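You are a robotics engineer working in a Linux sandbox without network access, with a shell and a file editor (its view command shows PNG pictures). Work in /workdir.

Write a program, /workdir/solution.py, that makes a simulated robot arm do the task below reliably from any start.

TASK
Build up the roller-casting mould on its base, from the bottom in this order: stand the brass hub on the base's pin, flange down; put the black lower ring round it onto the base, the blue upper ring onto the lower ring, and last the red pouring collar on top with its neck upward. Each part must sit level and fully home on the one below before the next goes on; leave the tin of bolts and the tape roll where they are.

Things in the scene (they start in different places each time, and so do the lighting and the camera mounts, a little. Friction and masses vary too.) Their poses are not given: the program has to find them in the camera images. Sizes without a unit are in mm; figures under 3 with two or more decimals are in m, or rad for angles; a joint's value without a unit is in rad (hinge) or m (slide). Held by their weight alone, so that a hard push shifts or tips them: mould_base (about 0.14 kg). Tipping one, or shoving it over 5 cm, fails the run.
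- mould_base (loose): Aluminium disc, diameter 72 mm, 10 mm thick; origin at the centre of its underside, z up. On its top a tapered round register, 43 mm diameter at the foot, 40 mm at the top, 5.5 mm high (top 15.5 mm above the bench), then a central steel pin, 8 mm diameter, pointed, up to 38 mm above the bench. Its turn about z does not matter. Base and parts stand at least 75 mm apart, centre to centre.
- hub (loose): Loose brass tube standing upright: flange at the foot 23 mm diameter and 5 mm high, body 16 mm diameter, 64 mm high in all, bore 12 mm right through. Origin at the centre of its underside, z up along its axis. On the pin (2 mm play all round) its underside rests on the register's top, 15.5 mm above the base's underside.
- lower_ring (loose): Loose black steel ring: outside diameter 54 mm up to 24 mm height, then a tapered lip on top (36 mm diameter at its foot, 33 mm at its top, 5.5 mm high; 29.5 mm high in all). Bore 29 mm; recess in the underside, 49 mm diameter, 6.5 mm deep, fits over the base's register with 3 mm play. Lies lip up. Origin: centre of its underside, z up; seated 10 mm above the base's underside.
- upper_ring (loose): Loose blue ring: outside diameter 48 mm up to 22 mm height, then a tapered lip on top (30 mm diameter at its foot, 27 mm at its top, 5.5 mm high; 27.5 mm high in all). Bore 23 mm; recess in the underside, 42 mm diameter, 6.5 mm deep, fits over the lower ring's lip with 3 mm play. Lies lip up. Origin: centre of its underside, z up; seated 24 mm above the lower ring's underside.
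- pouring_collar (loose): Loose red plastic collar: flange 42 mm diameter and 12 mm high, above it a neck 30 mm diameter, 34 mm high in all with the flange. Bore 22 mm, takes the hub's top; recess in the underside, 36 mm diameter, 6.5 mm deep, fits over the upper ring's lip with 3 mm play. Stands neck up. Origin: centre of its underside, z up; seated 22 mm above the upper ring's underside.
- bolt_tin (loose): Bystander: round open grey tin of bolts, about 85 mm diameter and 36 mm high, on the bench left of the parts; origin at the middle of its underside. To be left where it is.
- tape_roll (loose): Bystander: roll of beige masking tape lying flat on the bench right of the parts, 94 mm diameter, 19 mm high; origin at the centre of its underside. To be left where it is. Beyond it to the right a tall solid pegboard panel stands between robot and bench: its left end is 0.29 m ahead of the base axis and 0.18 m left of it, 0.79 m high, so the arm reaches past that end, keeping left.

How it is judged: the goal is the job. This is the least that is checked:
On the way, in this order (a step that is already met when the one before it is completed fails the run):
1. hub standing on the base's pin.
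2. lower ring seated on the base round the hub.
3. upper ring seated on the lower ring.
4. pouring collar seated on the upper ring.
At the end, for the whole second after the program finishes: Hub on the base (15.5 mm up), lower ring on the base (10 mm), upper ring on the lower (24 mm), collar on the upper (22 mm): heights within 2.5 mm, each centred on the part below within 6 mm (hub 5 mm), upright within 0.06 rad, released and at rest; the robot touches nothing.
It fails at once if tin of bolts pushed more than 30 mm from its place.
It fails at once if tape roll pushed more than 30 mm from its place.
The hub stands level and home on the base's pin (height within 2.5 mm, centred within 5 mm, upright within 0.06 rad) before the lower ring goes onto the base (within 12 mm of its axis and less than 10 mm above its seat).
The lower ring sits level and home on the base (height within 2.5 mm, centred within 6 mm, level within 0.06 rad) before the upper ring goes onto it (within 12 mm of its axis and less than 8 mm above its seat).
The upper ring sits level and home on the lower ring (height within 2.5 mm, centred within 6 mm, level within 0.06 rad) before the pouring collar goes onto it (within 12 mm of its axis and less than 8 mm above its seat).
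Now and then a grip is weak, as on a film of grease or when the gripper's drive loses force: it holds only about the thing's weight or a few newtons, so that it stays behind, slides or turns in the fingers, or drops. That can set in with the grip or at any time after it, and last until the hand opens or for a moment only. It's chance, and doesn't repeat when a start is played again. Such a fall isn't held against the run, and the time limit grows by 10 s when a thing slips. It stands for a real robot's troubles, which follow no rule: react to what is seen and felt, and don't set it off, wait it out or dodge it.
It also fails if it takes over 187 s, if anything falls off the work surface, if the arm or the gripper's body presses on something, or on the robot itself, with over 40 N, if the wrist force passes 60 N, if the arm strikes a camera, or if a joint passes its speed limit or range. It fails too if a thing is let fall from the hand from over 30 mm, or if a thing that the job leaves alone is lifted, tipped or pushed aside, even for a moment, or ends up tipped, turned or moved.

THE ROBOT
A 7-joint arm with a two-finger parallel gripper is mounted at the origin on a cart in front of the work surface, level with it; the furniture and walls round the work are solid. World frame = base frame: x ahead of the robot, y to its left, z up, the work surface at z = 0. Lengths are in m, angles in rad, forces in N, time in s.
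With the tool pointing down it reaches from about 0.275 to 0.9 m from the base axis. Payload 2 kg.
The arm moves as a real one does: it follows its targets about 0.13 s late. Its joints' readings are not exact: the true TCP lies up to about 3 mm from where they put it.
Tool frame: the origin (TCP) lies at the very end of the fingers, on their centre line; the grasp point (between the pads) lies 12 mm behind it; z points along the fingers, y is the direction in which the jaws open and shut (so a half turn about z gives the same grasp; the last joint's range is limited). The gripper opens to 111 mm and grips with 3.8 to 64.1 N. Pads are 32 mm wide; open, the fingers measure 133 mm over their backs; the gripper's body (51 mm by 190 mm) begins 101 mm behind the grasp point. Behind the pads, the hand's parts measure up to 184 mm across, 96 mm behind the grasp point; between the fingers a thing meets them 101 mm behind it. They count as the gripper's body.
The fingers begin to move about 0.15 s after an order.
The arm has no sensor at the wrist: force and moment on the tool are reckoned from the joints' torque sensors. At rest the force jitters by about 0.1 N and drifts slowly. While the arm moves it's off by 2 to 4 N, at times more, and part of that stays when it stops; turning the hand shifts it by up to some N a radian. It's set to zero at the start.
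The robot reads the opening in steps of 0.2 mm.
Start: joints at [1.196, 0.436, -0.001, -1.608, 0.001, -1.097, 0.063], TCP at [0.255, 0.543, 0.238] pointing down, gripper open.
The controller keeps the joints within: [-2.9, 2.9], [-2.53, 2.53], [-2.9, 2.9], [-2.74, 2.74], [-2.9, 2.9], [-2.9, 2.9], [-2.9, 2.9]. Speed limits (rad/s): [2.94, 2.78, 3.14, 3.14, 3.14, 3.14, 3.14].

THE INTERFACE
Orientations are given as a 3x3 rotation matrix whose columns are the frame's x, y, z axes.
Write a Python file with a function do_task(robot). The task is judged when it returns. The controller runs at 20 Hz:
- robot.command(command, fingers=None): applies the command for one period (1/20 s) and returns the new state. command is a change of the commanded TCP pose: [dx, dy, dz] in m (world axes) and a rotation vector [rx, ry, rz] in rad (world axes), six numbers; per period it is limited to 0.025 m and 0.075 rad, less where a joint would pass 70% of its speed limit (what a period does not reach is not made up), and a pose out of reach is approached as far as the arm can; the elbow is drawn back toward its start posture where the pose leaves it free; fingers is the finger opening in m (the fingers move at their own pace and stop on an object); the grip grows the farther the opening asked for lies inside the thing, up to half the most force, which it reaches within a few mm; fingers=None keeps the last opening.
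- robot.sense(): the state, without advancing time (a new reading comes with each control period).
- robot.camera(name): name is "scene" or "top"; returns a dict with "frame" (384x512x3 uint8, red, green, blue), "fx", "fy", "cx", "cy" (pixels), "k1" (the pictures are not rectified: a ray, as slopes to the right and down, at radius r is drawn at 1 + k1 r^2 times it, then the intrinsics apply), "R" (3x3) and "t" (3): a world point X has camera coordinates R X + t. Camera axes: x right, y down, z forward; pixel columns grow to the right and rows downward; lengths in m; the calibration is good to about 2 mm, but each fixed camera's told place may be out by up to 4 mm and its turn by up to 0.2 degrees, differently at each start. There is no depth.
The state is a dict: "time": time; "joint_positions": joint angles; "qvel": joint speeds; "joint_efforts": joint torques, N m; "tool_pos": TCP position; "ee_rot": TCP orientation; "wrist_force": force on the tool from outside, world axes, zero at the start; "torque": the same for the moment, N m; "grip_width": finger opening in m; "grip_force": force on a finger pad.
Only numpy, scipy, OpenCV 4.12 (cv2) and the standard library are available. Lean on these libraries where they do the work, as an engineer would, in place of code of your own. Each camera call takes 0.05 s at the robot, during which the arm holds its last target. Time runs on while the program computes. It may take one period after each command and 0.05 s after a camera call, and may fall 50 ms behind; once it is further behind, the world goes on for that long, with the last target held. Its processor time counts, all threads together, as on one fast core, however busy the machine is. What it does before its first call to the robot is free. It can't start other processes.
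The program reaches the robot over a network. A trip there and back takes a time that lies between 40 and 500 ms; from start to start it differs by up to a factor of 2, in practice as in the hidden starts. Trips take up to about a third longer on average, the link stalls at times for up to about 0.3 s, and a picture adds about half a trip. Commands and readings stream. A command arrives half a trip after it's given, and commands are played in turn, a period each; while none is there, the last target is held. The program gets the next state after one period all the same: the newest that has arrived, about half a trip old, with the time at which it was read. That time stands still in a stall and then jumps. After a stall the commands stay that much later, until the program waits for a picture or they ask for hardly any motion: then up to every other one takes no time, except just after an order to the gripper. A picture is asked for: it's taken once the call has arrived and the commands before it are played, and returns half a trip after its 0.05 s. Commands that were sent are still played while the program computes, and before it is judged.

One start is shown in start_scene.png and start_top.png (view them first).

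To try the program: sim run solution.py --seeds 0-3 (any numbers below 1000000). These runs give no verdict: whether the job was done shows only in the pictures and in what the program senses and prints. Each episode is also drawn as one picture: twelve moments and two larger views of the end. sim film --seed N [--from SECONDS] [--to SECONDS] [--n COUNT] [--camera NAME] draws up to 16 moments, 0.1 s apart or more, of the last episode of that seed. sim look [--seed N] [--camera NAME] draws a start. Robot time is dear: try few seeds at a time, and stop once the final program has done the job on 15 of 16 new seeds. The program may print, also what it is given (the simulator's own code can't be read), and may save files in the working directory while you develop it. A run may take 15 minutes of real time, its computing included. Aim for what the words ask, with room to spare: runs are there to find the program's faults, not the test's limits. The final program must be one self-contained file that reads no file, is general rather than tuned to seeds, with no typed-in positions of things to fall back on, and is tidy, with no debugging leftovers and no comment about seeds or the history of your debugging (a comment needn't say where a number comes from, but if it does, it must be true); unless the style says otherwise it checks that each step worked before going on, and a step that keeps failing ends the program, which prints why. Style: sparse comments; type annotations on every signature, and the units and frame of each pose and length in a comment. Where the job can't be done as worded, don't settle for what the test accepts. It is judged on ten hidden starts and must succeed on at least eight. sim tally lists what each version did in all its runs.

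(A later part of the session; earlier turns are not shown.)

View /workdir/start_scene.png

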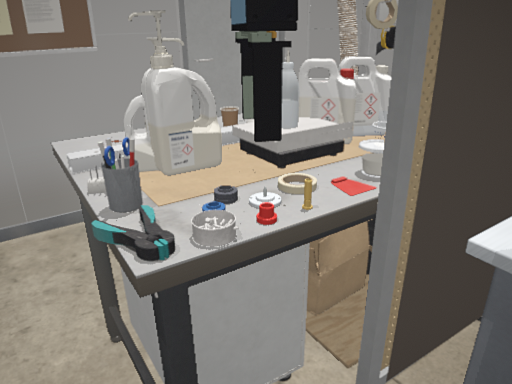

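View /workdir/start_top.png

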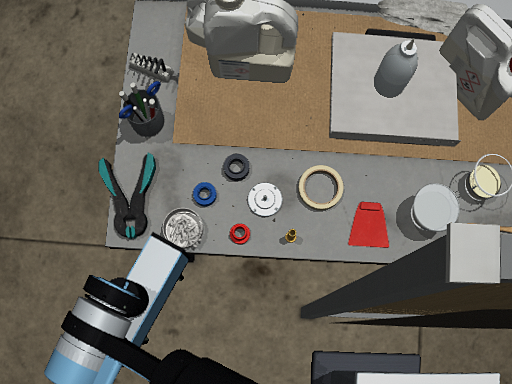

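```bash
cd /workdir; python3 - <<'E'
s=open('part_vision.py').read()
s=s.replace("from typing import Any, Callable, Sequence","from itertools import product\nfrom typing import Any, Callable, Iterator, Sequence")
s=s.replace("[0.66, 0.60]","[0.69, 0.60]")
s=s.replace('''    bore: tuple[float, float, float] | None = None  # radius, foot z, top z

    @property
    def radius(self) -> float:  # m
        return self.sections[0][0] * MM
''','''    bore: tuple[float, float, float] | None = None  # radius, foot z, top z
    lying: float = np.pi / 2  # tilt of its axis when it lies on its side, rad
''')
s=s.replace("(8, 5, 8, 64)))","(8, 5, 8, 64)), lying=1.63)").replace("(11, 6.5, 34))","(11, 6.5, 34), lying=1.83)")
s=s.replace('''        return list(self.circles(np.reshape(sections, (-1, 2))).reshape(len(sections), -1, 3))
''','''        return list(self.circles(np.reshape(sections, (-1, 2))).reshape(len(sections), -1, 3))

    def bore_rims(self) -> Array | None:
        """World points (m) round both ends of the bore."""
        if self.shape.bore is None:
            return None
        radius, foot, top = self.shape.bore
        return self.circles(np.array([[radius, foot], [radius, top]]))
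''')
s=s.replace('''        hole = None
        if body.shape.bore:
            radius, foot, top = body.shape.bore
            hole = body.circles(np.array([[radius, foot], [radius, top]]))
        return self.draw(body.hulls(), window, hole, inset)''','''        return self.draw(body.hulls(), window, body.bore_rims(), inset)''')
s=s.replace('''    return Body(shape, np.array([xy[0], xy[1], z]), UP)
''','''    return Body(shape, np.array([xy[0], xy[1], z]), UP)


def heading(azimuth: float) -> Array:
    return np.array([np.cos(azimuth), np.sin(azimuth), 0.0])


def resting(shape: Shape, xy: Array, tilt: float, azimuth: float) -> Body:
    """On the bench with its centre over world xy (m), its axis tilted toward an azimuth (rad)."""
    body = Body(shape, np.zeros(3), np.cos(tilt) * UP + np.sin(tilt) * heading(azimuth))
    return body.moved(np.r_[xy[:2] - body.centre[:2], -body.lowest])
''')
a=s.index("def search(");b=s.index("class Patch:")
s=s[:a]+'''def search(view: View, guesses: Sequence[Body], others: Sequence[Body]) -> list[tuple[float, Body]]:
    """Slide each guess over the work zone to where it best matches its colour cue; give scores (up to 1) and poses."""
    zone = cv2.boundingRect(grown(view.zone, 30).astype(np.uint8))
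    likeness = guesses[0].shape.cue(view.crop(zone)).astype(np.float32)
    for other in others:
        likeness *= 1 - view.silhouette(other, zone).astype(np.float32)
    allowed = view.zone[zone[1]:zone[1] + zone[3], zone[0]:zone[0] + zone[2]]
    matches = []
    for guess in guesses:
        window = view.window(guess, 4)
        inside = view.silhouette(guess, window)
        around = grown(inside > 0.5, 3) * (1 - inside)
        pixel = view.project(guess.centre) - window[:2]
        anchor = np.round(pixel).astype(int)
        scores = cv2.filter2D(likeness, -1, inside / inside.sum() - around / around.sum(), anchor=anchor.tolist())
        _, score, _, peak = cv2.minMaxLoc(scores, allowed)
        centre = view.lift(pixel - anchor + peak + zone[:2], guess.centre[2])
        matches.append((score, guess.moved(centre - guess.centre)))
    return matches


'''+s[b:]
s=s.replace('''        return cv2.GaussianBlur(error, (0, 0), blur).ravel()
''','''        error = cv2.GaussianBlur(error, (0, 0), blur).ravel()
        # The stack shades the base, so white that is missing counts for little.
        return np.minimum(error, 0.25 * error) if body.shape is BASE else error

    def explained(self, body: Body) -> float:
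        """Pixels of the body's colour that its silhouette covers, less the others it covers."""
        return float((self.view.silhouette(body, self.window, inset=True) * (2 * self.cue - 1) * self.visible).sum())
''')
open('part_vision.py','w').write(s)
E
cat > part_task.py <<'E'


RATE = 20  # control periods per second
TRIES = 8  # handlings per part
TRAVEL_Z = 0.11  # TCP height that clears everything in the work zone, m
PAD_WIDTH, FINGER_THICKNESS = 32 * MM, 11 * MM
BITE = 6 * MM  # how far inside the part the fingers are asked to go
SPREAD = 12 * MM  # how much wider than the part they open
FIRM = 29.0  # least pad force of a sound grip, N
TOUCH = 5.5  # upward force that means contact, N
LEAD = 2.5 * MM  # how far the command may run ahead of the reading near a contact; bounds the force

# The forearm passes close to the pegboard's end. Leaning the hand about the jaws' line draws it away
# and leaves the part level; turning the hand anticlockwise swings it nearer for some seconds.
PANEL_END = np.array([0.29, 0.18, 0.0])  # world, m
AWAY = 2.32  # azimuth in which the wrist draws the forearm off the pegboard, and has free space, rad
WRIST_BEHIND = 0.355  # from the TCP back to the wrist, m
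LEAN = 0.18
YAW = -1.6  # shows the scene camera both the part and any turn of it in the fingers
YAWS = np.arange(-3.35, -1.29, 0.05)  # those at which LEAN points away from the pegboard
YAW_RANGE = (-3.3, 1.9)  # within the last joint's range
HAND_LIMITS = ((0.0, 0.73), (np.pi / 4, 0.86))  # azimuth (rad) and world distance (m) at which the bench's clutter begins
TURNING_PLACE = np.array([0.47, 0.52])  # world x, y (m) at which the hand can turn either way
SPOTS = np.mgrid[0.44:0.591:0.01, 0.34:0.541:0.01].reshape(2, -1).T  # world x, y (m) where a part may be set down


@dataclass(frozen=True)
class Step:
    """How a part is handled. Lengths in m; carry, ledge and seat are heights of its underside in the world."""
    shape: Shape
    width: float  # of the section gripped
    tips: float  # TCP above its underside
    hold: float  # how far it can slide before it leaves the fingers
    carry: float
    ledge: float  # where it would first catch if it were off centre
    seat: float


STEPS = (
    Step(HUB, 16 * MM, 18 * MM, 46 * MM, 52 * MM, 38 * MM, 15.5 * MM),
    Step(LOWER, 54 * MM, 8 * MM, 16 * MM, 97 * MM, 73 * MM, 10 * MM),
    Step(UPPER, 48 * MM, 8 * MM, 14 * MM, 95 * MM, 73 * MM, 34 * MM),
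    Step(COLLAR, 30 * MM, 19 * MM, 15 * MM, 96 * MM, 73 * MM, 56 * MM),
)


@dataclass(frozen=True, eq=False)
class Hand:
    """A TCP pose: world position (m), yaw, and lean from straight down toward the azimuth yaw - pi/2 (rad)."""
    position: Array
    yaw: float
    lean: float = LEAN

    @cached_property
    def axes(self) -> Array:
        """The tool's x, y, z axes in the world, as columns."""
        return Rotation.from_euler("xyz", [np.pi, -self.lean, self.yaw + np.pi / 2]).as_matrix()

    def at(self, z: float) -> Hand:
        return replace(self, position=np.r_[self.position[:2], z])

    def to_tool(self, body: Body) -> Body:
        return Body(body.shape, (body.origin - self.position) @ self.axes, body.axis @ self.axes)

    def to_world(self, held: Body) -> Body:
        return Body(held.shape, self.position + self.axes @ held.origin, self.axes @ held.axis)

    def corners(self, box: Array) -> Array:
        """World corners (m) of a box given by its least and greatest corner (tool frame, m)."""
        return self.position + np.array(list(product(*box.T))) @ self.axes.T

    def fingers(self, opening: float, eye: Array) -> list[Array]:
        """World corners (m) of the fingers, with a margin; the one nearer to the world point `eye` first."""
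        boxes = hand_boxes(opening)[:2] + np.array([[-1, 0, 0], [1, 0, 2]]) * MM
        return [self.corners(box) for box in boxes[::1 if (eye - self.position) @ self.axes[:, 1] > 0 else -1]]

    def room(self, opening: float, obstacles: Array) -> float:
        """Least gap (m) to the obstacle points (world, m), the clutter and the pegboard; the last counts a quarter."""
        boxes = hand_boxes(opening)
        local = ((obstacles - self.position) @ self.axes)[:, None]
        gaps = [np.linalg.norm(local - np.clip(local, boxes[:, 0], boxes[:, 1]), axis=-1).min()]
        gaps += [limit - (self.corners(boxes[2]) @ heading(azimuth)).max() for azimuth, limit in HAND_LIMITS]
        wrist = self.position - WRIST_BEHIND * self.axes[:, 2]
        return float(min(*gaps, (heading(AWAY) @ (wrist - PANEL_END) + 0.02) / 4))


PARK = Hand(np.array([0.23, 0.53, 0.22]), YAW, 0.0)  # out of both cameras' way


def hand_boxes(opening: float) -> Array:
    """Least and greatest corner (tool frame, m) of each finger and of the gripper's body."""
    x, y = PAD_WIDTH / 2, opening / 2
    return np.array([[[-x, y, -0.11], [x, y + FINGER_THICKNESS, 0]],
                     [[-x, -y - FINGER_THICKNESS, -0.11], [x, -y, 0]],
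                     [[-0.026, -0.095, -0.22], [0.026, 0.095, -0.108]]])


def obstacle_points(bodies: Sequence[Body]) -> Array:
    """World points (m) on the bodies' rims and below them: what a hand coming straight down must miss."""
    rims = [hull for body in bodies for hull in body.hulls()]
    rims += [rim for body in bodies if body.shape is TAPE for rim in body.bore_rims()]
    points = (np.vstack(rims) - np.arange(0, 0.09, 0.012)[:, None, None] * UP).reshape(-1, 3)
    return points[points[:, 2] > 0]


def best_yaw(room: Callable[[float], float], yaws: Array) -> float | None:
    """The yaw nearest to the usual one among those that leave the hand enough room, if any does."""
    rooms = np.array([room(yaw) for yaw in yaws])
    best = np.argmax(np.minimum(rooms, 10 * MM) - 2 * MM * np.abs(yaws - YAW))
    print("  yaw", round(yaws[best], 2), "room", round(rooms[best] * 1e3, 1))  # DEV
    return float(yaws[best]) if rooms[best] > 1.5 * MM else None


def points_away(azimuth: float, tolerance: float) -> bool:
    return bool(np.cos(azimuth - AWAY) > np.cos(tolerance))


def can_lean(yaw: float, lean: float) -> bool:
    return abs(lean) < 0.45 or abs(lean) < 1.05 and points_away(yaw - np.sign(lean) * np.pi / 2, 0.55)


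def free_spots(shape: Shape, others: Sequence[Body]) -> list[Array]:
    """A few places (world x, y, m) to set a part down, the roomiest first."""
    gaps = cKDTree(obstacle_points(others)[:, :2]).query(SPOTS)[0]
    for other in others:
        gaps[np.linalg.norm(SPOTS - other.centre[:2], axis=1) < other.shape.sections[0][0] * MM] = 0
    spots = []
    while len(spots) < 4 and gaps.max() > max(shape.sections[0][0] * MM, shape.height / 2) + 8 * MM:
        spots.append(SPOTS[gaps.argmax()])
        gaps[np.linalg.norm(SPOTS - spots[-1], axis=1) < 0.04] = 0
    return spots


def stray_grip(shape: Shape) -> tuple[float, Array]:
    """Width (m) at which a part is gripped when it is not standing, and heights (m) along that section."""
    radius, foot, _, top = shape.sections[1 if shape is HUB else 0]
    return 2 * radius * MM, np.arange(foot + 0.5, top) * MM


def pad_placement(part: Body, pick: Hand, goal: Body, put: Hand) -> Array | None:
    """The part's origin in the tool frame (m) that gives the pads most hold and keeps them off the ground at both ends."""
    _, heights = stray_grip(part.shape)
    axis = pick.to_tool(part).axis
    origins = np.mgrid[-24:25:1.0, 0:1, -24:13:1.0].reshape(3, -1).T * MM - heights.mean() * axis
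    line = origins[:, None] + heights[:, None] * axis
    held = (np.abs(line[..., 0]) < PAD_WIDTH / 2 - MM) & (line[..., 2] < -MM)
    length = held.sum(1) * MM
    usable = length >= 6 * MM
    if part.shape is HUB:
        usable &= ~held[:, heights < 16 * MM].any(1)  # clear of the flange
    for body, hand in ((part, pick), (goal, put)):
        pad_corner = body.origin[2] - origins @ hand.axes[2] - PAD_WIDTH / 2 * abs(np.sin(hand.lean))
        usable &= pad_corner > body.lowest + 3.5 * MM
    off_balance = np.abs(held @ heights / np.maximum(held.sum(1), 1) - 0.45 * part.shape.height)
    score = np.minimum(length, 20 * MM) - 0.3 * off_balance - 0.05 * np.abs(line[..., 0].mean(1))
    return origins[np.where(usable, score, -1).argmax()] if usable.any() else None


def turnings(part: Body) -> Iterator[tuple[Hand, Hand, float]]:
    """Hand attitudes for picking a stray part and putting it down, and its tilt then (rad), the most useful first.

    A part that one turn cannot bring upright is laid on its side, if possible top end toward AWAY, for the next.
    """
    all_yaws = sorted(np.arange(*YAW_RANGE, 0.15), key=lambda yaw: abs(yaw + 2.4))
    yaws = all_yaws
    if np.sin(part.tilt) > 0.25:
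        square = np.arctan2(part.axis[1], part.axis[0]) + np.pi * (np.arange(-2, 2) + 0.5)
        yaws = square[(square > YAW_RANGE[0]) & (square < YAW_RANGE[1])]
    inverted = part.tilt > 2.4
    for upright, lean, yaw in product((True, False), (LEAN, -LEAN, 0.0, 0.4, -0.4, -0.85), yaws):
        pick = Hand(np.zeros(3), yaw, lean)
        x, _, z = pick.to_tool(part).axis
        angle = np.arctan2(-x, -z)  # from the hand's back to the part's axis; holds while it is carried
        tilt = 0.0 if upright else np.sign(angle) * part.shape.lying
        if not can_lean(yaw, lean) or not upright and part.tilt < 0.6:
            continue
        for put_yaw in all_yaws:
            ready = upright or inverted or points_away(put_yaw - np.sign(tilt) * np.pi / 2, 0.2)
            if ready and put_yaw < yaw + 2 and can_lean(put_yaw, tilt - angle):
                yield pick, Hand(np.zeros(3), put_yaw, tilt - angle), tilt


def plan_tidy(part: Body, others: Sequence[Body]) -> tuple[Hand, Hand]:
    """Where the hand picks a stray part and where it puts it down on free bench."""
    opening = stray_grip(part.shape)[0] + SPREAD
    obstacles, spots = obstacle_points(others), free_spots(part.shape, others)
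    for least in (5 * MM, 1 * MM):
        for pick, group in groupby(turnings(part), key=lambda turning: turning[0]):
            options = list(group)
            _, put, tilt = options[0]
            origin = pad_placement(part, pick, resting(part.shape, np.zeros(2), tilt, put.yaw - np.pi / 2), put)
            if origin is None:
                continue
            pick = replace(pick, position=part.origin - pick.axes @ origin)
            if pick.room(opening, obstacles) < least:
                continue
            for (_, put, _), spot in product(options, spots):
                goal = resting(part.shape, spot, tilt, put.yaw - np.pi / 2)
                put = replace(put, position=goal.origin - put.axes @ origin)
                if put.room(opening, obstacles) > least:
                    return pick, put
    raise Failure(f"the {part.shape.name} lies where the hand cannot pick it up")


def never() -> bool:
    return False


class Arm:
    """Streams smooth moves and keeps track of the commanded pose. Readings lag it by the link's delay."""

    def __init__(self, robot: Any) -> None:
        self.robot = robot
        self.state = robot.sense()
        self.opening = float(self.state["grip_width"])
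        self.axes = np.array(self.state["ee_rot"])
        self.hand = Hand(np.array(self.state["tool_pos"]), float(np.arctan2(self.axes[1, 1], self.axes[0, 1])), 0.0)
        self.faltered = False  # whether the grip has felt weak since it was taken

    @property
    def z(self) -> float:
        return float(self.state["tool_pos"][2])

    @property
    def push(self) -> float:
        return float(self.state["wrist_force"][2])

    def weak(self) -> bool:
        return bool(self.state["grip_force"] < FIRM)

    def empty(self) -> bool:
        return bool(self.state["grip_width"] < self.opening + 1.5 * MM)

    def step(self, hand: Hand, fingers: float | None = None) -> None:
        turn = Rotation.from_matrix(hand.axes @ self.axes.T).as_rotvec()
        self.state = self.robot.command(np.r_[hand.position - self.hand.position, turn], fingers)
        self.hand, self.axes = hand, hand.axes
        self.faltered |= self.weak()
        if fingers is not None:
            self.opening = fingers

    def wait(self, seconds: float, until: Callable[[], bool] = never) -> None:
        for _ in range(round(seconds * RATE)):
            if until():
                return
            self.step(self.hand)

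    def move(self, goal: Hand, speed: float = 0.35, stop: Callable[[], bool] = never) -> None:
        """Go in a straight line, at up to `speed` (m/s)."""
        start = self.hand
        shift, yaw, lean = goal.position - start.position, goal.yaw - start.yaw, goal.lean - start.lean
        distance = float(np.linalg.norm(shift))
        seconds = max(1.6 * distance / speed, np.sqrt(1.25 * distance / speed), 1.25 * np.hypot(yaw, 1.5 * lean))
        for share in (1 - np.cos(np.linspace(0, np.pi, int(seconds * RATE) + 2)[1:])) / 2:
            if stop():
                return
            self.step(Hand(start.position + share * shift, start.yaw + share * yaw, start.lean + share * lean))

    def swing(self, goal: Hand, speed: float = 0.35) -> None:
        """Turn the hand, away from the pegboard, and let the elbow come back if that has swung it out."""
        anticlockwise = goal.yaw > self.hand.yaw + 0.1
        self.move(goal, speed)
        if anticlockwise:
            self.wait(0.6)
            self.wait(5, lambda: self.state["joint_positions"][2] < 0.12)

    def descend(self, z: float, creep_from: float, stop: Callable[[], bool] = never) -> bool:
        """Lower the TCP to z, slowly below `creep_from` (world, m); say whether it touched something on the way."""
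        rest = self.push

        def halted() -> bool:
            return self.push - rest > TOUCH or stop()

        if self.hand.position[2] > creep_from:
            self.move(self.hand.at(max(creep_from, z)), 0.1, halted)
        for _ in range(20 * RATE):
            if halted() or self.z < z + 0.7 * MM:
                break
            now = self.hand.position[2]
            self.step(self.hand.at(min(now, max(z, self.z - LEAD, now - 0.5 * MM))))
        self.wait(0.15, halted)
        touched = self.push - rest > TOUCH
        if touched:
            self.step(self.hand.at(max(self.hand.position[2], self.z - 0.5 * MM)))
        return touched

    def set_fingers(self, opening: float, speed: float) -> None:
        for value in np.linspace(self.opening, opening, int(abs(opening - self.opening) / speed * RATE) + 2)[1:]:
            self.step(self.hand, float(value))

    def grip(self, width: float) -> bool:
        """Close gently on something `width` (m) across; say whether it is between the fingers."""
        self.set_fingers(width - BITE, 0.04)
        self.wait(1.4, lambda: not self.weak())
        self.wait(0.15)
        self.faltered = False
        return bool(abs(self.state["grip_width"] - width) < 3 * MM)

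    def release(self, opening: float) -> None:
        self.set_fingers(opening, 0.06)
        self.wait(1.5, lambda: self.state["grip_width"] > opening - 4 * MM)

    def park(self) -> None:
        self.move(self.hand.at(max(self.hand.position[2], TRAVEL_Z)), 0.3)
        self.move(PARK)


class Eyes:
    """The two cameras, and where each thing was last seen."""

    def __init__(self, arm: Arm) -> None:
        self.arm = arm
        self.shifts = {"top": np.zeros(3), "scene": np.zeros(3)}  # corrections to the cameras' places, world, m
        self.views: dict[str, View] = {}  # taken with the arm parked
        self.things: dict[Shape, Body] = {}

    def others(self, *shapes: Shape) -> list[Body]:
        return [body for shape, body in self.things.items() if shape not in shapes]

    def picture(self, name: str) -> View:
        view = View(self.arm.robot.camera(name), self.shifts[name])
        self.arm.state = self.arm.robot.sense()
        return view

    def look(self, *names: str) -> None:
        self.arm.park()
        self.views = {name: self.picture(name) for name in names}

    def patch(self, view: View, body: Body, margin: int, hidden: Sequence[Array] = ()) -> Patch:
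        return Patch(view, body, [*view.in_front(body, self.others(body.shape)), *hidden], margin)

    def track(self, shape: Shape) -> bool:
        """Refine a standing thing's place from above; say whether it is still there."""
        body = self.things[shape]
        seen, support = fit(body, [self.patch(self.views["top"], body, 8)], np.eye(3)[:2] * 10 * MM, [])
        print("  track", shape.name, ((seen.origin - body.origin) * 1e3).round(1)[:2], round(support, 2))  # DEV
        found = support > (0.25 if shape is BASE else 0.6)
        if found:
            self.things[shape] = seen
        return found

    def measure(self, guess: Body, wobble: float) -> tuple[Body, float]:
        """Full pose from both cameras, and its support; `wobble` is the tilt (rad) to be expected from the guess."""
        patches = [self.patch(view, guess, 10) for view in self.views.values()]
        return fit(guess, patches, np.eye(3) * 4 * MM, guess.across() * wobble)

    def survey(self) -> None:
        self.look("top")
        for shape in (TAPE, COLLAR, UPPER, HUB, LOWER, BASE, TIN_RIM):
            (score, body), = search(self.views["top"], [standing(shape, WORK_ZONE.mean(0))], self.others())
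            print(shape.name, round(score, 2), (body.origin * 1e3).round(1))  # DEV
            if score < (0.08 if shape is TIN_RIM else 0.25):
                raise Failure(f"the {shape.name} is not to be seen")
            if shape is TIN_RIM:
                self.things[TIN] = standing(TIN, body.origin)
            else:
                self.things[shape] = body
                self.track(shape)

    def register(self, shape: Shape, xy: Array) -> None:
        """Bring both cameras into the arm's frame, given that `shape` stands at world xy (m) by the arm's reckoning."""
        self.look("top", "scene")
        found = self.track(shape)
        shift = np.r_[xy - self.things[shape].origin[:2], 0]
        print("top shift", (shift * 1e3).round(1))  # DEV
        if not found or np.linalg.norm(shift) > 14 * MM:
            raise Failure(f"the {shape.name} is not where the fingers left it")
        self.correct("top", shift)
        self.things = {key: body.moved(shift) for key, body in self.things.items()}
        scene = self.views["scene"]
        errors, weights = [], []
        for step in STEPS:
            body = self.things[step.shape]
            patch = self.patch(scene, body, 9)
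            errors.append(body.origin - fit(body, [patch], scene.rotation[:2] * 10 * MM, [])[0].origin)
            weights.append(np.average(patch.visible, weights=scene.silhouette(body, patch.window)) ** 4 + 0.01)
        print("scene", (np.array(errors) @ scene.rotation[:2].T * 1e3).round(1).tolist(), np.round(weights, 2))  # DEV
        self.correct("scene", np.average(errors, axis=0, weights=weights))

    def correct(self, name: str, shift: Array) -> None:
        self.shifts[name] += shift
        self.views[name].place += shift

    def in_hand(self, held: Body) -> Body:
        """Where the part (tool frame) now sits: it can slide along the pads and turn about the jaws' line."""
        self.arm.wait(0.2)
        view, hand = self.picture("scene"), self.arm.hand
        body, jaws = hand.to_world(held), hand.axes[:, 1]
        fingers = hand.fingers(self.arm.state["grip_width"], view.place)
        # The black ring cannot be told from the far finger, nor any part from a background of its own colour.
        patch = self.patch(view, body, 14, fingers if body.shape is LOWER else fingers[:1])
        patch.visible &= ~grown(body.shape.cue(self.views["scene"].crop(patch.window)) > 0.3, 1)
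        shifts = np.array([5 * UP, np.cross(UP, jaws), 0.3 * jaws]) * MM
        seen, support = fit(body, [patch], shifts, jaws * 0.03)
        print("  in hand", round(self.arm.state["time"], 1), ((seen.origin - body.origin) * 1e3).round(1), round(seen.tilt, 3), round(support, 2), round(self.arm.state["grip_force"], 1), self.arm.faltered)  # DEV
        return hand.to_tool(seen) if support > 0.5 else held

    def seated(self, step: Step) -> bool:
        """Whether the part sits level, centred and home on the base, wherever that now stands."""
        self.things[step.shape] = standing(step.shape, self.things[BASE].origin, step.seat)
        if not self.track(BASE):
            raise Failure("the base is not where it was")
        home = standing(step.shape, self.things[BASE].origin, step.seat)
        seen, support = self.measure(home, 0.05)
        error = seen.centre - home.centre
        print("  SEATED?", step.shape.name, (error * 1e3).round(1), round(seen.tilt, 3), round(support, 2))  # DEV
        self.things[step.shape] = standing(step.shape, seen.centre, step.seat)
        return bool(support > 0.5 and np.linalg.norm(error[:2]) < 4.5 * MM and abs(error[2]) < 2.2 * MM and seen.tilt < 0.09)

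    def find(self, step: Step) -> Body:
        """Look for a part that may lie anywhere and any way up."""
        shape, middle = step.shape, WORK_ZONE.mean(0)
        guesses = [resting(shape, middle, tilt, 0) for tilt in (0, np.pi)]
        guesses += [resting(shape, middle, shape.lying, azimuth) for azimuth in np.arange(16) * np.pi / 8]
        matches = search(self.views["top"], guesses, [])
        matches[2:] = sorted(matches[2:], key=lambda match: -match[0])[:4]
        starts = [body for _, body in matches] + [standing(shape, self.things[BASE].origin, step.seat + 5 * MM)]

        def merit(body: Body) -> float:
            # Upside down looks much like upright and raised: favour what rests on the bench.
            explained = sum(self.patch(view, body, 1).explained(body) for view in self.views.values())
            return explained * (1 - min(abs(body.lowest) / (40 * MM), 0.12))

        fits = [self.measure(start, 0.2) for start in starts]
        for b, s in fits: print("    ", (b.centre * 1e3).round(1), round(b.tilt, 2), round(np.arctan2(b.axis[1], b.axis[0]), 2), round(b.lowest * 1e3, 1), round(s, 2), round(merit(b)))  # DEV
        seen, support = max(fits, key=lambda result: merit(result[0]))
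        if support < 0.6 or merit(seen) < 60:
            raise Failure(f"the {shape.name} is lost from sight")
        self.things[shape] = seen
        if seen.tilt < 0.14 and abs(seen.origin[2]) < 2.5 * MM:
            self.things[shape] = standing(shape, seen.centre)
            self.track(shape)
        return self.things[shape]


class Job:
    def __init__(self, robot: Any) -> None:
        self.arm = Arm(robot)
        self.eyes = Eyes(self.arm)

    def run(self) -> None:
        self.eyes.survey()
        self.calibrate(STEPS[-1])
        for step in STEPS:
            self.add(step)

    def calibrate(self, step: Step) -> None:
        """Squeeze a part one way and then the other: it then stands right under the TCP, for the cameras to see."""
        arm = self.arm
        tcp = self.eyes.things[step.shape].point(step.tips)
        opening = step.width + 26 * MM  # allows for the cameras' error
        obstacles = obstacle_points(self.eyes.others(step.shape))
        first = best_yaw(lambda yaw: min(Hand(tcp, yaw - turn).room(opening, obstacles) for turn in (0, np.pi / 2)),
                         YAWS[YAWS - np.pi / 2 >= YAWS[0]])
        if first is None:
            raise Failure(f"there is no room for the fingers round the {step.shape.name}")
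        arm.set_fingers(opening, np.inf)
        arm.move(Hand(tcp, first).at(TRAVEL_Z))
        for yaw in (first, first - np.pi / 2):
            arm.move(arm.hand.at(0.075))
            arm.move(replace(arm.hand, yaw=yaw))
            if arm.descend(tcp[2], tcp[2]) or not arm.grip(step.width):
                raise Failure(f"the fingers did not close round the {step.shape.name}")
            arm.release(opening)
        self.eyes.register(step.shape, tcp[:2])

    def add(self, step: Step) -> None:
        """Put one part on the mould and see that it is home."""
        eyes, name = self.eyes, step.shape.name
        for attempt in range(TRIES):
            print(name, round(self.arm.state["time"], 1))  # DEV
            part = eyes.things[step.shape] if attempt == 0 and eyes.track(step.shape) else eyes.find(step)
            if attempt > 0:
                self.check_neighbours(step)
            try:
                yaw = self.transfer_yaw(step, part)
                if yaw is None:
                    print(f"The {name} is not standing free; moving it.")
                    self.tidy(part)
                else:
                    self.transfer(step, part, yaw)
            except Retry as trouble:
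                print(f"The {name} {trouble}.")
            eyes.look("top", "scene")
            if eyes.seated(step):
                print(f"The {name} is seated.")
                return
        raise Failure(f"the {name} is not seated after {TRIES} tries")

    def check_neighbours(self, step: Step) -> None:
        """A falling part may have knocked the loose ones."""
        for later in STEPS[STEPS.index(step) + 1:]:
            if not self.eyes.track(later.shape):
                self.eyes.find(later)

    def transfer_yaw(self, step: Step, part: Body) -> float | None:
        """A yaw that suits both the pick and the seat; None unless the part stands free on the bench."""
        if part.tilt > 0 or part.origin[2] > MM:
            return None
        seat = standing(step.shape, self.eyes.things[BASE].origin, step.seat)
        at_pick = obstacle_points(self.eyes.others(step.shape))
        at_seat = obstacle_points(self.eyes.others(BASE, *(done.shape for done in STEPS[:STEPS.index(step) + 1])))
        return best_yaw(lambda yaw: min(Hand(part.point(step.tips), yaw).room(step.width + SPREAD, at_pick),
                                        Hand(seat.point(step.tips), yaw).room(step.width + SPREAD, at_seat)), YAWS)

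    def transfer(self, step: Step, part: Body, yaw: float) -> None:
        """Carry a standing part to its seat and let go, or put it back if it has not stayed square."""
        arm, eyes = self.arm, self.eyes
        pick, high = Hand(part.point(step.tips), yaw), step.carry + step.tips
        held = pick.to_tool(part)

        def slide(seen: Body) -> float:
            return float(pick.axes[2] @ (held.origin - seen.origin))

        def crooked(seen: Body) -> bool:
            now = pick.to_world(seen)
            slipped = arm.faltered or slide(seen) > 4 * MM
            return slipped and bool(np.linalg.norm((now.origin - part.origin)[:2]) > 3 * MM or now.tilt > 0.15)

        self.take(pick, step.width, pick.position[2])
        arm.move(pick.at(high), 0.15, arm.weak)
        stopped_short = arm.hand.position[2] < high - 0.1 * MM
        seen = eyes.in_hand(held)
        if arm.weak() or crooked(seen) or slide(seen) > 6 * MM:
            self.set_down(seen, step.width)
            raise Retry("slipped as it was lifted")
        if stopped_short:
            arm.move(pick.at(high), 0.15)
        arm.move(Hand(np.r_[eyes.things[BASE].origin[:2], high], yaw), 0.2)
        seen = eyes.in_hand(held)
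        if arm.empty():
            raise Retry("was dropped on the way")
        if not crooked(seen):
            short = self.insert(step, max(slide(seen), 0.0))
            if short > 2 * MM and not arm.empty():
                seen = eyes.in_hand(held)
                short -= slide(seen)
            if short < 3 * MM or arm.empty():
                arm.release(step.width + SPREAD)
                return
            arm.move(arm.hand.at(high), 0.1)
        arm.move(pick.at(high), 0.2)
        self.set_down(seen, step.width)
        raise Retry("did not go on squarely")

    def insert(self, step: Step, slide: float) -> float:
        """Lower the part, `slide` (m) low in the fingers, until it touches; give the hand's height short of home (m)."""
        arm = self.arm
        home, ledge = step.seat + step.tips, step.ledge + step.tips + slide
        # Should it slide or drop meanwhile, it or the finger tips would touch as much as `hold` early.
        creep_from = min(home + step.hold + 4 * MM, ledge + 2 * MM)
        stages = [ledge - 2 * MM] if ledge - 2 * MM > creep_from else []
        for z in (*stages, home - 0.7 * MM, home - 1.6 * MM):
            if arm.descend(z, creep_from, arm.empty):
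                break
        print("  down", round(arm.state["time"], 1), round((z - home) * 1e3, 1), round((arm.z - home) * 1e3, 2), round(arm.state["grip_force"], 1))  # DEV
        return arm.z - home

    def tidy(self, part: Body) -> None:
        """Move a stray part to free bench, upright or a turn nearer to it."""
        arm, others = self.arm, self.eyes.others(part.shape)
        pick, put = plan_tidy(part, others)
        print("  tidy", (pick.position * 1e3).round(), round(pick.yaw, 2), round(pick.lean, 2), (put.position * 1e3).round(), round(put.yaw, 2), round(put.lean, 2))  # DEV
        width, _ = stray_grip(part.shape)
        high = obstacle_points(others)[:, 2].max() + 0.05
        if pick.yaw > YAWS[-1]:
            arm.swing(replace(PARK, yaw=pick.yaw))
        self.take(pick, width, pick.position[2] + 8 * MM)
        arm.move(pick.at(high), 0.15, arm.weak)
        if arm.weak():
            arm.wait(0.7)
            self.set_down(pick.to_tool(part), width, max(part.lowest, 0.0))
            raise Retry("slipped as it was lifted")
        if put.yaw > pick.yaw + 0.1 or abs(put.lean - pick.lean) > 0.8:
            arm.swing(replace(put, position=np.r_[TURNING_PLACE, high]), 0.2)
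        arm.move(put.at(high), 0.2)
        self.set_down(pick.to_tool(part), width)

    def take(self, pick: Hand, width: float, creep_from: float) -> None:
        """Come down round a part `width` (m) across, slowly below the world height `creep_from` (m), and grip it."""
        arm = self.arm
        arm.set_fingers(width + SPREAD, np.inf)
        arm.move(pick.at(max(TRAVEL_Z, pick.position[2] + 0.03)))
        if arm.descend(pick.position[2], creep_from):
            raise Retry("was in the fingers' way")
        if not arm.grip(width) or arm.weak():
            arm.release(width + SPREAD)
            raise Retry("was not gripped firmly")

    def set_down(self, held: Body, width: float, floor: float = 0.0) -> None:
        """Lower the part (tool frame) straight down to the world height `floor` (m) and let go."""
        arm = self.arm
        z = arm.hand.position[2] - arm.hand.to_world(held).lowest + floor
        arm.descend(z - 2 * MM, z + 20 * MM, arm.empty)
        arm.release(width + SPREAD)


def do_task(robot: Any) -> None:
    try:
        Job(robot).run()
    except Failure as failure:
        print(f"Stopped: {failure}.")
    else:
        print("The mould is built.")
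E
sed -i 's/^from itertools import product/from functools import cached_property\nfrom itertools import groupby, product/' part_vision.py; sh mk.sh
cat > fake.py <<'E'
import sys,time,collections
import kin3,kin2
from solution import *
import solution as S
lim=np.array([2.94,2.78,3.14,3.14,3.14,3.14,3.14])
class Fake:
    def __init__(s):
        s.q=kin2.q0.copy(); s.p,R,_,_=kin2.fk(s.q); s.R=R@kin2.Rt; s.R=Rotation.from_matrix(s.R).as_matrix(); s.t=0; s.gap=1;s.v=0;s.qm=np.zeros(7);s.f=.11;s.w=0;s.c=0
    def sense(s): 
        held=s.f<s.w
        return dict(time=s.t,joint_positions=s.q,tool_pos=s.p.copy(),ee_rot=s.R,wrist_force=np.zeros(3),grip_width=max(s.f,s.w),grip_force=32*held)
    def command(s,c,f=None):
        s.c=max(s.c,np.linalg.norm(c[3:])/.075,np.linalg.norm(c[:3])/.025)
        s.p=s.p+c[:3]; s.R=Rotation.from_rotvec(c[3:]).as_matrix()@s.R; q=kin3.step(s.q,s.p,s.R); s.v=max(s.v,(abs(q-s.q)*20/lim).max()); s.q=q; s.t+=.05
        s.qm=np.maximum(s.qm,abs(q)); g=kin3.gap(q)
        if g<s.gap: s.gap=g;s.where=(s.p.round(2),)
        if f is not None: s.f=f
        return s.sense()
rng=np.random.default_rng(int(sys.argv[1]))
slots=np.array([[.425,.315],[.5,.37],[.565,.433],[.427,.42],[.505,.497]])
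for trial in range(int(sys.argv[2])):
    perm=rng.permutation(5); k=rng.integers(4); sh=STEPS[k].shape
    things={TIN:standing(TIN,np.array([.418,.525])),TAPE:standing(TAPE,np.array([.545,.258])),BASE:standing(BASE,slots[perm[4]])}
    for i,st in enumerate(STEPS):
        if i<k: things[st.shape]=standing(st.shape,slots[perm[4]],st.seat)
        if i>k: things[st.shape]=standing(st.shape,slots[perm[i]])
    pts=obstacle_points(list(things.values()))
    while True:
        tilt=rng.choice([sh.lying,sh.lying,np.pi if k else sh.lying]); 
        part=resting(sh,slots[perm[k]]+rng.uniform(-.04,.04,2),tilt,rng.uniform(-np.pi,np.pi))
        if cKDTree(pts[:,:2]).query(np.vstack(part.hulls())[:,:2])[0].min()>.006 and part.centre[0]>.41: break
    print(sh.name,part.centre.round(3),round(tilt,2),round(np.arctan2(part.axis[1],part.axis[0]),2))
    r=Fake(); job=Job(r); job.arm.park(); job.eyes.things=things; r.w=stray_grip(sh)[0]
    for stage in range(5):
        if part.tilt<.05: break
        t0=time.process_time()
        try: pick,put=plan_tidy(part,job.eyes.others(sh))
        except Failure as e: print('    FAIL',round(time.process_time()-t0,2)); break
        dt=time.process_time()-t0; r.gap=1;r.v=0;r.qm*=0;t0=r.t
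        job.tidy(part); job.arm.park(); part=put.to_world(pick.to_tool(part))
        print(f'    pick {pick.yaw:.2f} {pick.lean:.2f} z{pick.position[2]*1e3:.0f} put {put.position.round(3)} {put.yaw:.2f} {put.lean:.2f} -> tilt {part.tilt:.2f} low {part.lowest*1e3:.1f} | plan {dt:.2f}s run {r.t-t0:.0f}s gap {r.gap*1e3:.0f} {r.where} v {r.v:.2f} c {r.c:.2f} q5,7 {r.qm[[4,6]].round(2)}')
E
export OMP_NUM_THREADS=1; for i in 1 2 3 4; do python3 fake.py $i 7 > f$i.txt 2>&1 & done; wait; cat f?.txt
```

```text
pouring collar [0.55  0.427 0.017] 3.14 2.06
    pick -1.35 0.40 z20 put [0.588 0.433 0.016] 0.60 -0.91 -> tilt 1.83 low -0.0 | plan 0.03s run 19s gap 17 (array([0.52, 0.46, 0.13]),) v 0.32 c 0.81 q5,7 [0.71 1.16]
    pick 0.60 -0.18 z7 put [0.565 0.504 0.007] -2.40 -0.18 -> tilt 1.83 low -0.0 | plan 0.03s run 20s gap -11 (array([0.57, 0.5 , 0.11]),) v 0.36 c 0.84 q5,7 [0.32 1.53]
    pick -2.40 0.18 z7 put [0.599 0.47  0.007] -2.40 0.18 -> tilt 1.83 low -0.0 | plan 0.00s run 13s gap 68 (array([0.6 , 0.47, 0.13]),) v 0.17 c 0.84 q5,7 [0.17 1.78]
    pick -2.40 0.18 z7 put [0.599 0.47  0.007] -2.40 0.18 -> tilt 1.83 low -0.0 | plan 0.00s run 13s gap 70 (array([0.6 , 0.47, 0.13]),) v 0.16 c 0.84 q5,7 [0.16 1.73]
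    pick -2.40 0.18 z7 put [0.599 0.47  0.007] -2.40 0.18 -> tilt 1.83 low -0.0 | plan 0.01s run 13s gap 70 (array([0.6 , 0.47, 0.13]),) v 0.16 c 0.84 q5,7 [0.16 1.73]
hub [0.52  0.373 0.01 ] 1.63 -1.07
    pick 0.50 0.00 z4 put [0.5   0.36  0.004] -2.40 0.00 -> tilt 1.63 low 0.0 | plan 0.04s run 19s gap 4 (array([0.52, 0.37, 0.11]),) v 0.36 c 0.83 q5,7 [0.38 1.46]
    pick 0.74 -0.85 z16 put [0.497 0.364 0.017] -2.40 0.78 -> tilt 0.00 low 0.0 | plan 0.01s run 24s gap 110 (array([0.49, 0.43, 0.09]),) v 0.42 c 0.83 q5,7 [0.67 2.13]
hub [0.476 0.489 0.01 ] 1.63 -1.86
    FAIL 0.03
lower ring [0.43  0.402 0.027] 1.57 -2.13
    pick -0.56 0.18 z24 put [0.442 0.428 0.024] -2.40 0.18 -> tilt 1.57 low -0.0 | plan 0.01s run 15s gap 41 (array([0.43, 0.4 , 0.13]),) v 0.40 c 0.84 q5,7 [0.19 1.77]
    pick -2.40 0.18 z24 put [0.442 0.428 0.024] -2.40 0.18 -> tilt 1.57 low -0.0 | plan 0.01s run 11s gap 123 (array([0.44, 0.43, 0.13]),) v 0.21 c 0.84 q5,7 [0.1  1.82]
    pick -2.40 0.18 z24 put [0.442 0.428 0.024] -2.40 0.18 -> tilt 1.57 low -0.0 | plan 0.01s run 11s gap 122 (array([0.44, 0.43, 0.13]),) v 0.21 c 0.84 q5,7 [0.1  1.82]
    pick -2.40 0.18 z24 put [0.442 0.428 0.024] -2.40 0.18 -> tilt 1.57 low -0.0 | plan 0.01s run 11s gap 122 (array([0.44, 0.43, 0.13]),) v 0.21 c 0.84 q5,7 [0.1  1.82]
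    pick -2.40 0.18 z24 put [0.442 0.428 0.024] -2.40 0.18 -> tilt 1.57 low -0.0 | plan 0.01s run 11s gap 122 (array([0.44, 0.43, 0.13]),) v 0.21 c 0.84 q5,7 [0.1  1.82]
lower ring [0.437 0.442 0.027] 1.57 0.71
    FAIL 0.02
upper ring [0.512 0.478 0.024] 1.57 2.14
    pick -2.58 0.18 z7 put [0.514 0.356 0.007] -2.40 0.18 -> tilt 1.57 low -0.0 | plan 0.01s run 15s gap 60 (array([0.51, 0.36, 0.13]),) v 0.21 c 0.81 q5,7 [0.14 1.93]
    pick -2.40 0.18 z7 put [0.514 0.356 0.007] -2.40 0.18 -> tilt 1.57 low -0.0 | plan 0.01s run 13s gap 67 (array([0.51, 0.36, 0.13]),) v 0.14 c 0.81 q5,7 [0.1  1.66]
    pick -2.40 0.18 z7 put [0.514 0.356 0.007] -2.40 0.18 -> tilt 1.57 low -0.0 | plan 0.01s run 13s gap 67 (array([0.51, 0.36, 0.13]),) v 0.14 c 0.81 q5,7 [0.1  1.66]
    pick -2.40 0.18 z7 put [0.514 0.356 0.007] -2.40 0.18 -> tilt 1.57 low -0.0 | plan 0.01s run 13s gap 67 (array([0.51, 0.36, 0.13]),) v 0.14 c 0.81 q5,7 [0.1  1.66]
    pick -2.40 0.18 z7 put [0.514 0.356 0.007] -2.40 0.18 -> tilt 1.57 low -0.0 | plan 0.01s run 13s gap 67 (array([0.51, 0.36, 0.13]),) v 0.14 c 0.81 q5,7 [0.1  1.66]
pouring collar [0.423 0.297 0.017] 3.14 -3.1
    pick -1.50 0.40 z20 put [0.438 0.373 0.016] 0.45 -0.91 -> tilt 1.83 low -0.0 | plan 0.02s run 19s gap 33 (array([0.44, 0.36, 0.13]),) v 0.32 c 0.81 q5,7 [0.67 1.16]
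    pick 0.45 0.00 z4 put [0.447 0.362 0.004] -2.40 0.00 -> tilt 1.83 low 0.0 | plan 0.01s run 19s gap 40 (array([0.44, 0.38, 0.11]),) v 0.35 c 0.83 q5,7 [0.36 1.51]
    pick -2.40 0.18 z7 put [0.449 0.36  0.007] -2.40 0.18 -> tilt 1.83 low 0.0 | plan 0.01s run 12s gap 93 (array([0.45, 0.36, 0.13]),) v 0.15 c 0.83 q5,7 [0.08 1.73]
    pick -2.40 0.18 z7 put [0.449 0.36  0.007] -2.40 0.18 -> tilt 1.83 low -0.0 | plan 0.01s run 12s gap 93 (array([0.45, 0.36, 0.13]),) v 0.15 c 0.83 q5,7 [0.08 1.73]
    pick -2.40 0.18 z7 put [0.449 0.36  0.007] -2.40 0.18 -> tilt 1.83 low -0.0 | plan 0.01s run 12s gap 93 (array([0.45, 0.36, 0.13]),) v 0.15 c 0.83 q5,7 [0.08 1.73]
lower ring [0.51  0.469 0.027] 1.57 -0.42
    pick 1.15 0.18 z24 put [0.552 0.488 0.024] -2.40 0.18 -> tilt 1.57 low -0.0 | plan 0.01s run 22s gap -10 (array([0.51, 0.47, 0.11]),) v 0.42 c 0.83 q5,7 [0.27 2.01]
    pick 0.74 -0.85 z16 put [0.558 0.482 0.014] -2.40 0.72 -> tilt 0.00 low 0.0 | plan 0.01s run 24s gap 112 (array([0.51, 0.5 , 0.13]),) v 0.40 c 0.83 q5,7 [0.63 2.1 ]
hub [0.602 0.448 0.01 ] 1.63 -0.68
    FAIL 0.05
upper ring [0.456 0.337 0.024] 1.57 -1.14
    pick 0.43 0.00 z4 put [0.512 0.378 0.004] -2.40 0.00 -> tilt 1.57 low -0.0 | plan 0.04s run 20s gap 14 (array([0.46, 0.34, 0.11]),) v 0.37 c 0.83 q5,7 [0.34 1.49]
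    pick -2.40 0.18 z7 put [0.594 0.396 0.007] -2.40 0.18 -> tilt 1.57 low -0.0 | plan 0.00s run 14s gap 53 (array([0.59, 0.4 , 0.11]),) v 0.14 c 0.83 q5,7 [0.13 1.68]
    pick 0.74 -0.85 z17 put [0.594 0.395 0.014] -2.40 0.72 -> tilt 0.00 low 0.0 | plan 0.00s run 25s gap 98 (array([0.53, 0.46, 0.13]),) v 0.42 c 0.83 q5,7 [0.65 2.03]
upper ring [0.468 0.346 0.014] 3.14 2.42
    FAIL 0.06
pouring collar [0.418 0.316 0.019] 1.83 0.59
    pick -0.98 -0.18 z7 put [0.598 0.419 0.007] 0.60 -0.18 -> tilt 1.83 low -0.0 | plan 0.01s run 20s gap 19 (array([0.41, 0.31, 0.13]),) v 0.42 c 0.83 q5,7 [0.36 1.34]
    pick -2.54 0.18 z7 put [0.599 0.47  0.007] -2.40 0.18 -> tilt 1.83 low 0.0 | plan 0.01s run 16s gap 63 (array([0.6 , 0.42, 0.13]),) v 0.16 c 0.83 q5,7 [0.2  1.87]
    pick -2.40 0.18 z7 put [0.599 0.47  0.007] -2.40 0.18 -> tilt 1.83 low -0.0 | plan 0.01s run 13s gap 70 (array([0.6 , 0.47, 0.13]),) v 0.16 c 0.83 q5,7 [0.16 1.73]
    pick -2.40 0.18 z7 put [0.599 0.47  0.007] -2.40 0.18 -> tilt 1.83 low -0.0 | plan 0.01s run 13s gap 70 (array([0.6 , 0.47, 0.13]),) v 0.16 c 0.83 q5,7 [0.16 1.73]
    pick -2.40 0.18 z7 put [0.599 0.47  0.007] -2.40 0.18 -> tilt 1.83 low -0.0 | plan 0.01s run 13s gap 70 (array([0.6 , 0.47, 0.13]),) v 0.16 c 0.83 q5,7 [0.16 1.73]
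lower ring [0.509 0.396 0.027] 1.57 -0.01
    pick 1.56 0.00 z4 put [0.458 0.342 0.004] -2.40 0.00 -> tilt 1.57 low -0.0 | plan 0.02s run 24s gap 15 (array([0.51, 0.4 , 0.11]),) v 0.37 c 0.84 q5,7 [0.42 2.4 ]
    pick 0.74 -0.85 z16 put [0.468 0.332 0.014] -2.40 0.72 -> tilt 0.00 low 0.0 | plan 0.01s run 25s gap 116 (array([0.47, 0.43, 0.13]),) v 0.41 c 0.84 q5,7 [0.66 2.11]
lower ring [0.581 0.43  0.027] 1.57 2.5
    pick -2.21 0.18 z24 put [0.592 0.418 0.024] -2.40 0.18 -> tilt 1.57 low -0.0 | plan 0.01s run 13s gap 62 (array([0.59, 0.42, 0.11]),) v 0.23 c 0.81 q5,7 [0.13 1.66]
    pick -2.40 0.18 z24 put [0.592 0.418 0.024] -2.40 0.18 -> tilt 1.57 low -0.0 | plan 0.01s run 12s gap 59 (array([0.59, 0.42, 0.13]),) v 0.13 c 0.81 q5,7 [0.14 1.67]
    pick -2.40 0.18 z24 put [0.592 0.418 0.024] -2.40 0.18 -> tilt 1.57 low -0.0 | plan 0.00s run 12s gap 59 (array([0.59, 0.42, 0.13]),) v 0.13 c 0.81 q5,7 [0.14 1.67]
    pick -2.40 0.18 z24 put [0.592 0.418 0.024] -2.40 0.18 -> tilt 1.57 low -0.0 | plan 0.01s run 12s gap 59 (array([0.59, 0.42, 0.13]),) v 0.13 c 0.81 q5,7 [0.14 1.67]
    pick -2.40 0.18 z24 put [0.592 0.418 0.024] -2.40 0.18 -> tilt 1.57 low -0.0 | plan 0.01s run 12s gap 59 (array([0.59, 0.42, 0.13]),) v 0.13 c 0.81 q5,7 [0.14 1.67]
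hub [0.496 0.498 0.01 ] 1.63 -0.44
    pick 1.13 0.18 z9 put [0.525 0.494 0.009] -2.40 0.18 -> tilt 1.63 low -0.0 | plan 0.01s run 21s gap 2 (array([0.49, 0.5 , 0.08]),) v 0.41 c 0.83 q5,7 [0.33 1.95]
    pick 0.74 -0.85 z16 put [0.587 0.354 0.017] -2.40 0.78 -> tilt 0.00 low 0.0 | plan 0.01s run 24s gap 120 (array([0.5 , 0.5 , 0.09]),) v 0.41 c 0.83 q5,7 [0.63 2.05]
pouring collar [0.577 0.449 0.017] 3.14 -1.3
    pick -1.20 0.40 z20 put [0.548 0.493 0.016] 0.75 -0.91 -> tilt 1.83 low -0.0 | plan 0.04s run 20s gap 11 (array([0.54, 0.47, 0.13]),) v 0.35 c 0.82 q5,7 [0.75 1.15]
    pick 0.75 0.00 z4 put [0.557 0.482 0.004] -2.40 -0.00 -> tilt 1.83 low 0.0 | plan 0.02s run 20s gap 31 (array([0.54, 0.5 , 0.11]),) v 0.37 c 0.84 q5,7 [0.26 1.61]
    pick -2.40 0.18 z7 put [0.559 0.48  0.007] -2.40 0.18 -> tilt 1.83 low -0.0 | plan 0.01s run 13s gap 88 (array([0.56, 0.48, 0.13]),) v 0.15 c 0.84 q5,7 [0.15 1.77]
    pick -2.40 0.18 z7 put [0.559 0.48  0.007] -2.40 0.18 -> tilt 1.83 low -0.0 | plan 0.01s run 13s gap 88 (array([0.56, 0.48, 0.13]),) v 0.15 c 0.84 q5,7 [0.15 1.77]
    pick -2.40 0.18 z7 put [0.559 0.48  0.007] -2.40 0.18 -> tilt 1.83 low -0.0 | plan 0.01s run 13s gap 88 (array([0.56, 0.48, 0.13]),) v 0.15 c 0.84 q5,7 [0.15 1.77]
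pouring collar [0.412 0.451 0.019] 1.83 0.54
    pick -1.04 0.00 z4 put [0.556 0.481 0.004] 0.60 0.00 -> tilt 1.83 low 0.0 | plan 0.01s run 22s gap 13 (array([0.47, 0.52, 0.13]),) v 0.44 c 0.84 q5,7 [0.23 1.36]
    pick -2.54 0.18 z7 put [0.559 0.48  0.007] -2.40 0.18 -> tilt 1.83 low 0.0 | plan 0.01s run 15s gap 86 (array([0.56, 0.48, 0.13]),) v 0.19 c 0.84 q5,7 [0.19 1.87]
    pick -2.40 0.18 z7 put [0.559 0.48  0.007] -2.40 0.18 -> tilt 1.83 low -0.0 | plan 0.01s run 13s gap 88 (array([0.56, 0.48, 0.13]),) v 0.15 c 0.84 q5,7 [0.15 1.77]
    pick -2.40 0.18 z7 put [0.559 0.48  0.007] -2.40 0.18 -> tilt 1.83 low -0.0 | plan 0.01s run 13s gap 88 (array([0.56, 0.48, 0.13]),) v 0.15 c 0.84 q5,7 [0.15 1.77]
    pick -2.40 0.18 z7 put [0.559 0.48  0.007] -2.40 0.18 -> tilt 1.83 low -0.0 | plan 0.01s run 13s gap 88 (array([0.56, 0.48, 0.13]),) v 0.15 c 0.84 q5,7 [0.15 1.77]
lower ring [0.555 0.4   0.015] 3.14 1.01
    pick 0.30 -0.85 z16 put [0.589 0.401 0.016] -2.40 0.72 -> tilt 1.57 low -0.0 | plan 0.02s run 22s gap 81 (array([0.52, 0.44, 0.13]),) v 0.42 c 0.83 q5,7 [0.54 2.04]
    FAIL 0.04
upper ring [0.549 0.452 0.024] 1.57 1.4
    pick -0.17 -0.18 z7 put [0.583 0.455 0.007] 0.60 -0.18 -> tilt 1.57 low 0.0 | plan 0.01s run 19s gap 43 (array([0.55, 0.45, 0.11]),) v 0.42 c 0.83 q5,7 [0.28 1.29]
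    pick -2.54 0.18 z7 put [0.584 0.456 0.007] -2.40 0.18 -> tilt 1.57 low -0.0 | plan 0.01s run 16s gap 70 (array([0.58, 0.46, 0.13]),) v 0.16 c 0.83 q5,7 [0.2  1.87]
    pick 0.74 -0.85 z17 put [0.584 0.455 0.014] -2.40 0.72 -> tilt 0.00 low 0.0 | plan 0.01s run 25s gap 104 (array([0.53, 0.49, 0.13]),) v 0.41 c 0.83 q5,7 [0.64 2.06]
pouring collar [0.442 0.446 0.019] 1.83 -0.45
    FAIL 0.02
lower ring [0.455 0.412 0.027] 1.57 -0.13
    pick 1.44 0.18 z24 put [0.442 0.428 0.024] -2.40 0.18 -> tilt 1.57 low -0.0 | plan 0.01s run 23s gap 0 (array([0.45, 0.41, 0.03]),) v 0.43 c 0.83 q5,7 [0.37 2.32]
    pick -2.40 0.18 z24 put [0.442 0.428 0.024] -2.40 0.18 -> tilt 1.57 low -0.0 | plan 0.01s run 11s gap 123 (array([0.44, 0.43, 0.13]),) v 0.21 c 0.83 q5,7 [0.1  1.82]
    pick -2.40 0.18 z24 put [0.442 0.428 0.024] -2.40 0.18 -> tilt 1.57 low -0.0 | plan 0.01s run 11s gap 122 (array([0.44, 0.43, 0.13]),) v 0.21 c 0.83 q5,7 [0.1  1.82]
    pick -2.40 0.18 z24 put [0.442 0.428 0.024] -2.40 0.18 -> tilt 1.57 low -0.0 | plan 0.01s run 11s gap 122 (array([0.44, 0.43, 0.13]),) v 0.21 c 0.83 q5,7 [0.1  1.82]
    pick -2.40 0.18 z24 put [0.442 0.428 0.024] -2.40 0.18 -> tilt 1.57 low -0.0 | plan 0.01s run 11s gap 122 (array([0.44, 0.43, 0.13]),) v 0.21 c 0.83 q5,7 [0.1  1.82]
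pouring collar [0.509 0.36  0.017] 3.14 1.9
    pick -1.35 0.40 z20 put [0.588 0.433 0.016] 0.60 -0.91 -> tilt 1.83 low -0.0 | plan 0.03s run 19s gap 19 (array([0.5 , 0.42, 0.13]),) v 0.32 c 0.81 q5,7 [0.71 1.16]
    pick 0.60 -0.18 z7 put [0.565 0.504 0.007] -2.40 -0.18 -> tilt 1.83 low -0.0 | plan 0.03s run 20s gap -11 (array([0.57, 0.5 , 0.11]),) v 0.36 c 0.84 q5,7 [0.32 1.53]
    pick -2.40 0.18 z7 put [0.599 0.47  0.007] -2.40 0.18 -> tilt 1.83 low -0.0 | plan 0.00s run 13s gap 68 (array([0.6 , 0.47, 0.13]),) v 0.17 c 0.84 q5,7 [0.17 1.78]
    pick -2.40 0.18 z7 put [0.599 0.47  0.007] -2.40 0.18 -> tilt 1.83 low -0.0 | plan 0.01s run 13s gap 70 (array([0.6 , 0.47, 0.13]),) v 0.16 c 0.84 q5,7 [0.16 1.73]
    pick -2.40 0.18 z7 put [0.599 0.47  0.007] -2.40 0.18 -> tilt 1.83 low -0.0 | plan 0.01s run 13s gap 70 (array([0.6 , 0.47, 0.13]),) v 0.16 c 0.84 q5,7 [0.16 1.73]
hub [0.459 0.418 0.01 ] 1.63 -0.44
    pick 1.13 0.18 z9 put [0.445 0.424 0.009] -2.40 0.18 -> tilt 1.63 low -0.0 | plan 0.01s run 21s gap -5 (array([0.45, 0.42, 0.01]),) v 0.42 c 0.83 q5,7 [0.42 2.04]
    pick 0.74 -0.85 z16 put [0.587 0.364 0.017] -2.40 0.78 -> tilt 0.00 low 0.0 | plan 0.01s run 24s gap 130 (array([0.46, 0.47, 0.09]),) v 0.41 c 0.83 q5,7 [0.62 2.05]
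upper ring [0.539 0.471 0.014] 3.14 0.68
    pick 0.60 -0.85 z16 put [0.549 0.491 0.015] -2.40 0.72 -> tilt 1.57 low -0.0 | plan 0.03s run 22s gap 106 (array([0.51, 0.49, 0.13]),) v 0.41 c 0.84 q5,7 [0.6  2.11]
    pick 0.74 0.00 z4 put [0.552 0.488 0.004] -2.40 0.00 -> tilt 1.57 low -0.0 | plan 0.01s run 22s gap 28 (array([0.55, 0.49, 0.11]),) v 0.37 c 0.84 q5,7 [0.26 1.62]
    pick 0.74 -0.85 z17 put [0.554 0.485 0.014] -2.40 0.72 -> tilt 0.00 low 0.0 | plan 0.00s run 25s gap 112 (array([0.51, 0.5 , 0.13]),) v 0.40 c 0.84 q5,7 [0.63 2.1 ]
hub [0.5   0.369 0.01 ] 1.63 0.0
    pick 1.57 0.00 z4 put [0.5   0.36  0.004] -2.40 0.00 -> tilt 1.63 low -0.0 | plan 0.04s run 23s gap 10 (array([0.5 , 0.37, 0.11]),) v 0.37 c 0.83 q5,7 [0.46 2.44]
    pick 0.74 -0.85 z16 put [0.497 0.364 0.017] -2.40 0.78 -> tilt 0.00 low 0.0 | plan 0.01s run 24s gap 110 (array([0.49, 0.43, 0.09]),) v 0.42 c 0.83 q5,7 [0.67 2.13]
hub [0.507 0.508 0.01 ] 1.63 2.76
    pick 1.19 -0.85 z16 put [0.587 0.354 0.017] -2.40 0.78 -> tilt 0.00 low -0.0 | plan 0.01s run 25s gap 141 (array([0.49, 0.51, 0.09]),) v 0.41 c 0.83 q5,7 [0.74 2.05]
pouring collar [0.499 0.384 0.017] 3.14 -0.15
    pick -1.35 0.40 z20 put [0.588 0.433 0.016] 0.60 -0.91 -> tilt 1.83 low 0.0 | plan 0.03s run 19s gap 26 (array([0.49, 0.44, 0.13]),) v 0.32 c 0.81 q5,7 [0.71 1.16]
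    pick 0.60 -0.18 z7 put [0.565 0.504 0.007] -2.40 -0.18 -> tilt 1.83 low -0.0 | plan 0.03s run 20s gap -11 (array([0.57, 0.5 , 0.11]),) v 0.36 c 0.84 q5,7 [0.32 1.53]
    pick -2.40 0.18 z7 put [0.599 0.47  0.007] -2.40 0.18 -> tilt 1.83 low -0.0 | plan 0.01s run 13s gap 68 (array([0.6 , 0.47, 0.13]),) v 0.17 c 0.84 q5,7 [0.17 1.78]
    pick -2.40 0.18 z7 put [0.599 0.47  0.007] -2.40 0.18 -> tilt 1.83 low -0.0 | plan 0.01s run 13s gap 70 (array([0.6 , 0.47, 0.13]),) v 0.16 c 0.84 q5,7 [0.16 1.73]
    pick -2.40 0.18 z7 put [0.599 0.47  0.007] -2.40 0.18 -> tilt 1.83 low -0.0 | plan 0.01s run 13s gap 70 (array([0.6 , 0.47, 0.13]),) v 0.16 c 0.84 q5,7 [0.16 1.73]
hub [0.418 0.439 0.01 ] 1.63 -2.88
    pick -1.31 0.18 z9 put [0.445 0.424 0.009] -2.40 0.18 -> tilt 1.63 low -0.0 | plan 0.01s run 12s gap 113 (array([0.43, 0.44, 0.11]),) v 0.33 c 0.82 q5,7 [0.14 1.76]
    pick 0.74 -0.85 z16 put [0.587 0.354 0.017] -2.40 0.78 -> tilt 0.00 low 0.0 | plan 0.00s run 24s gap 130 (array([0.46, 0.47, 0.09]),) v 0.41 c 0.83 q5,7 [0.62 2.05]
```

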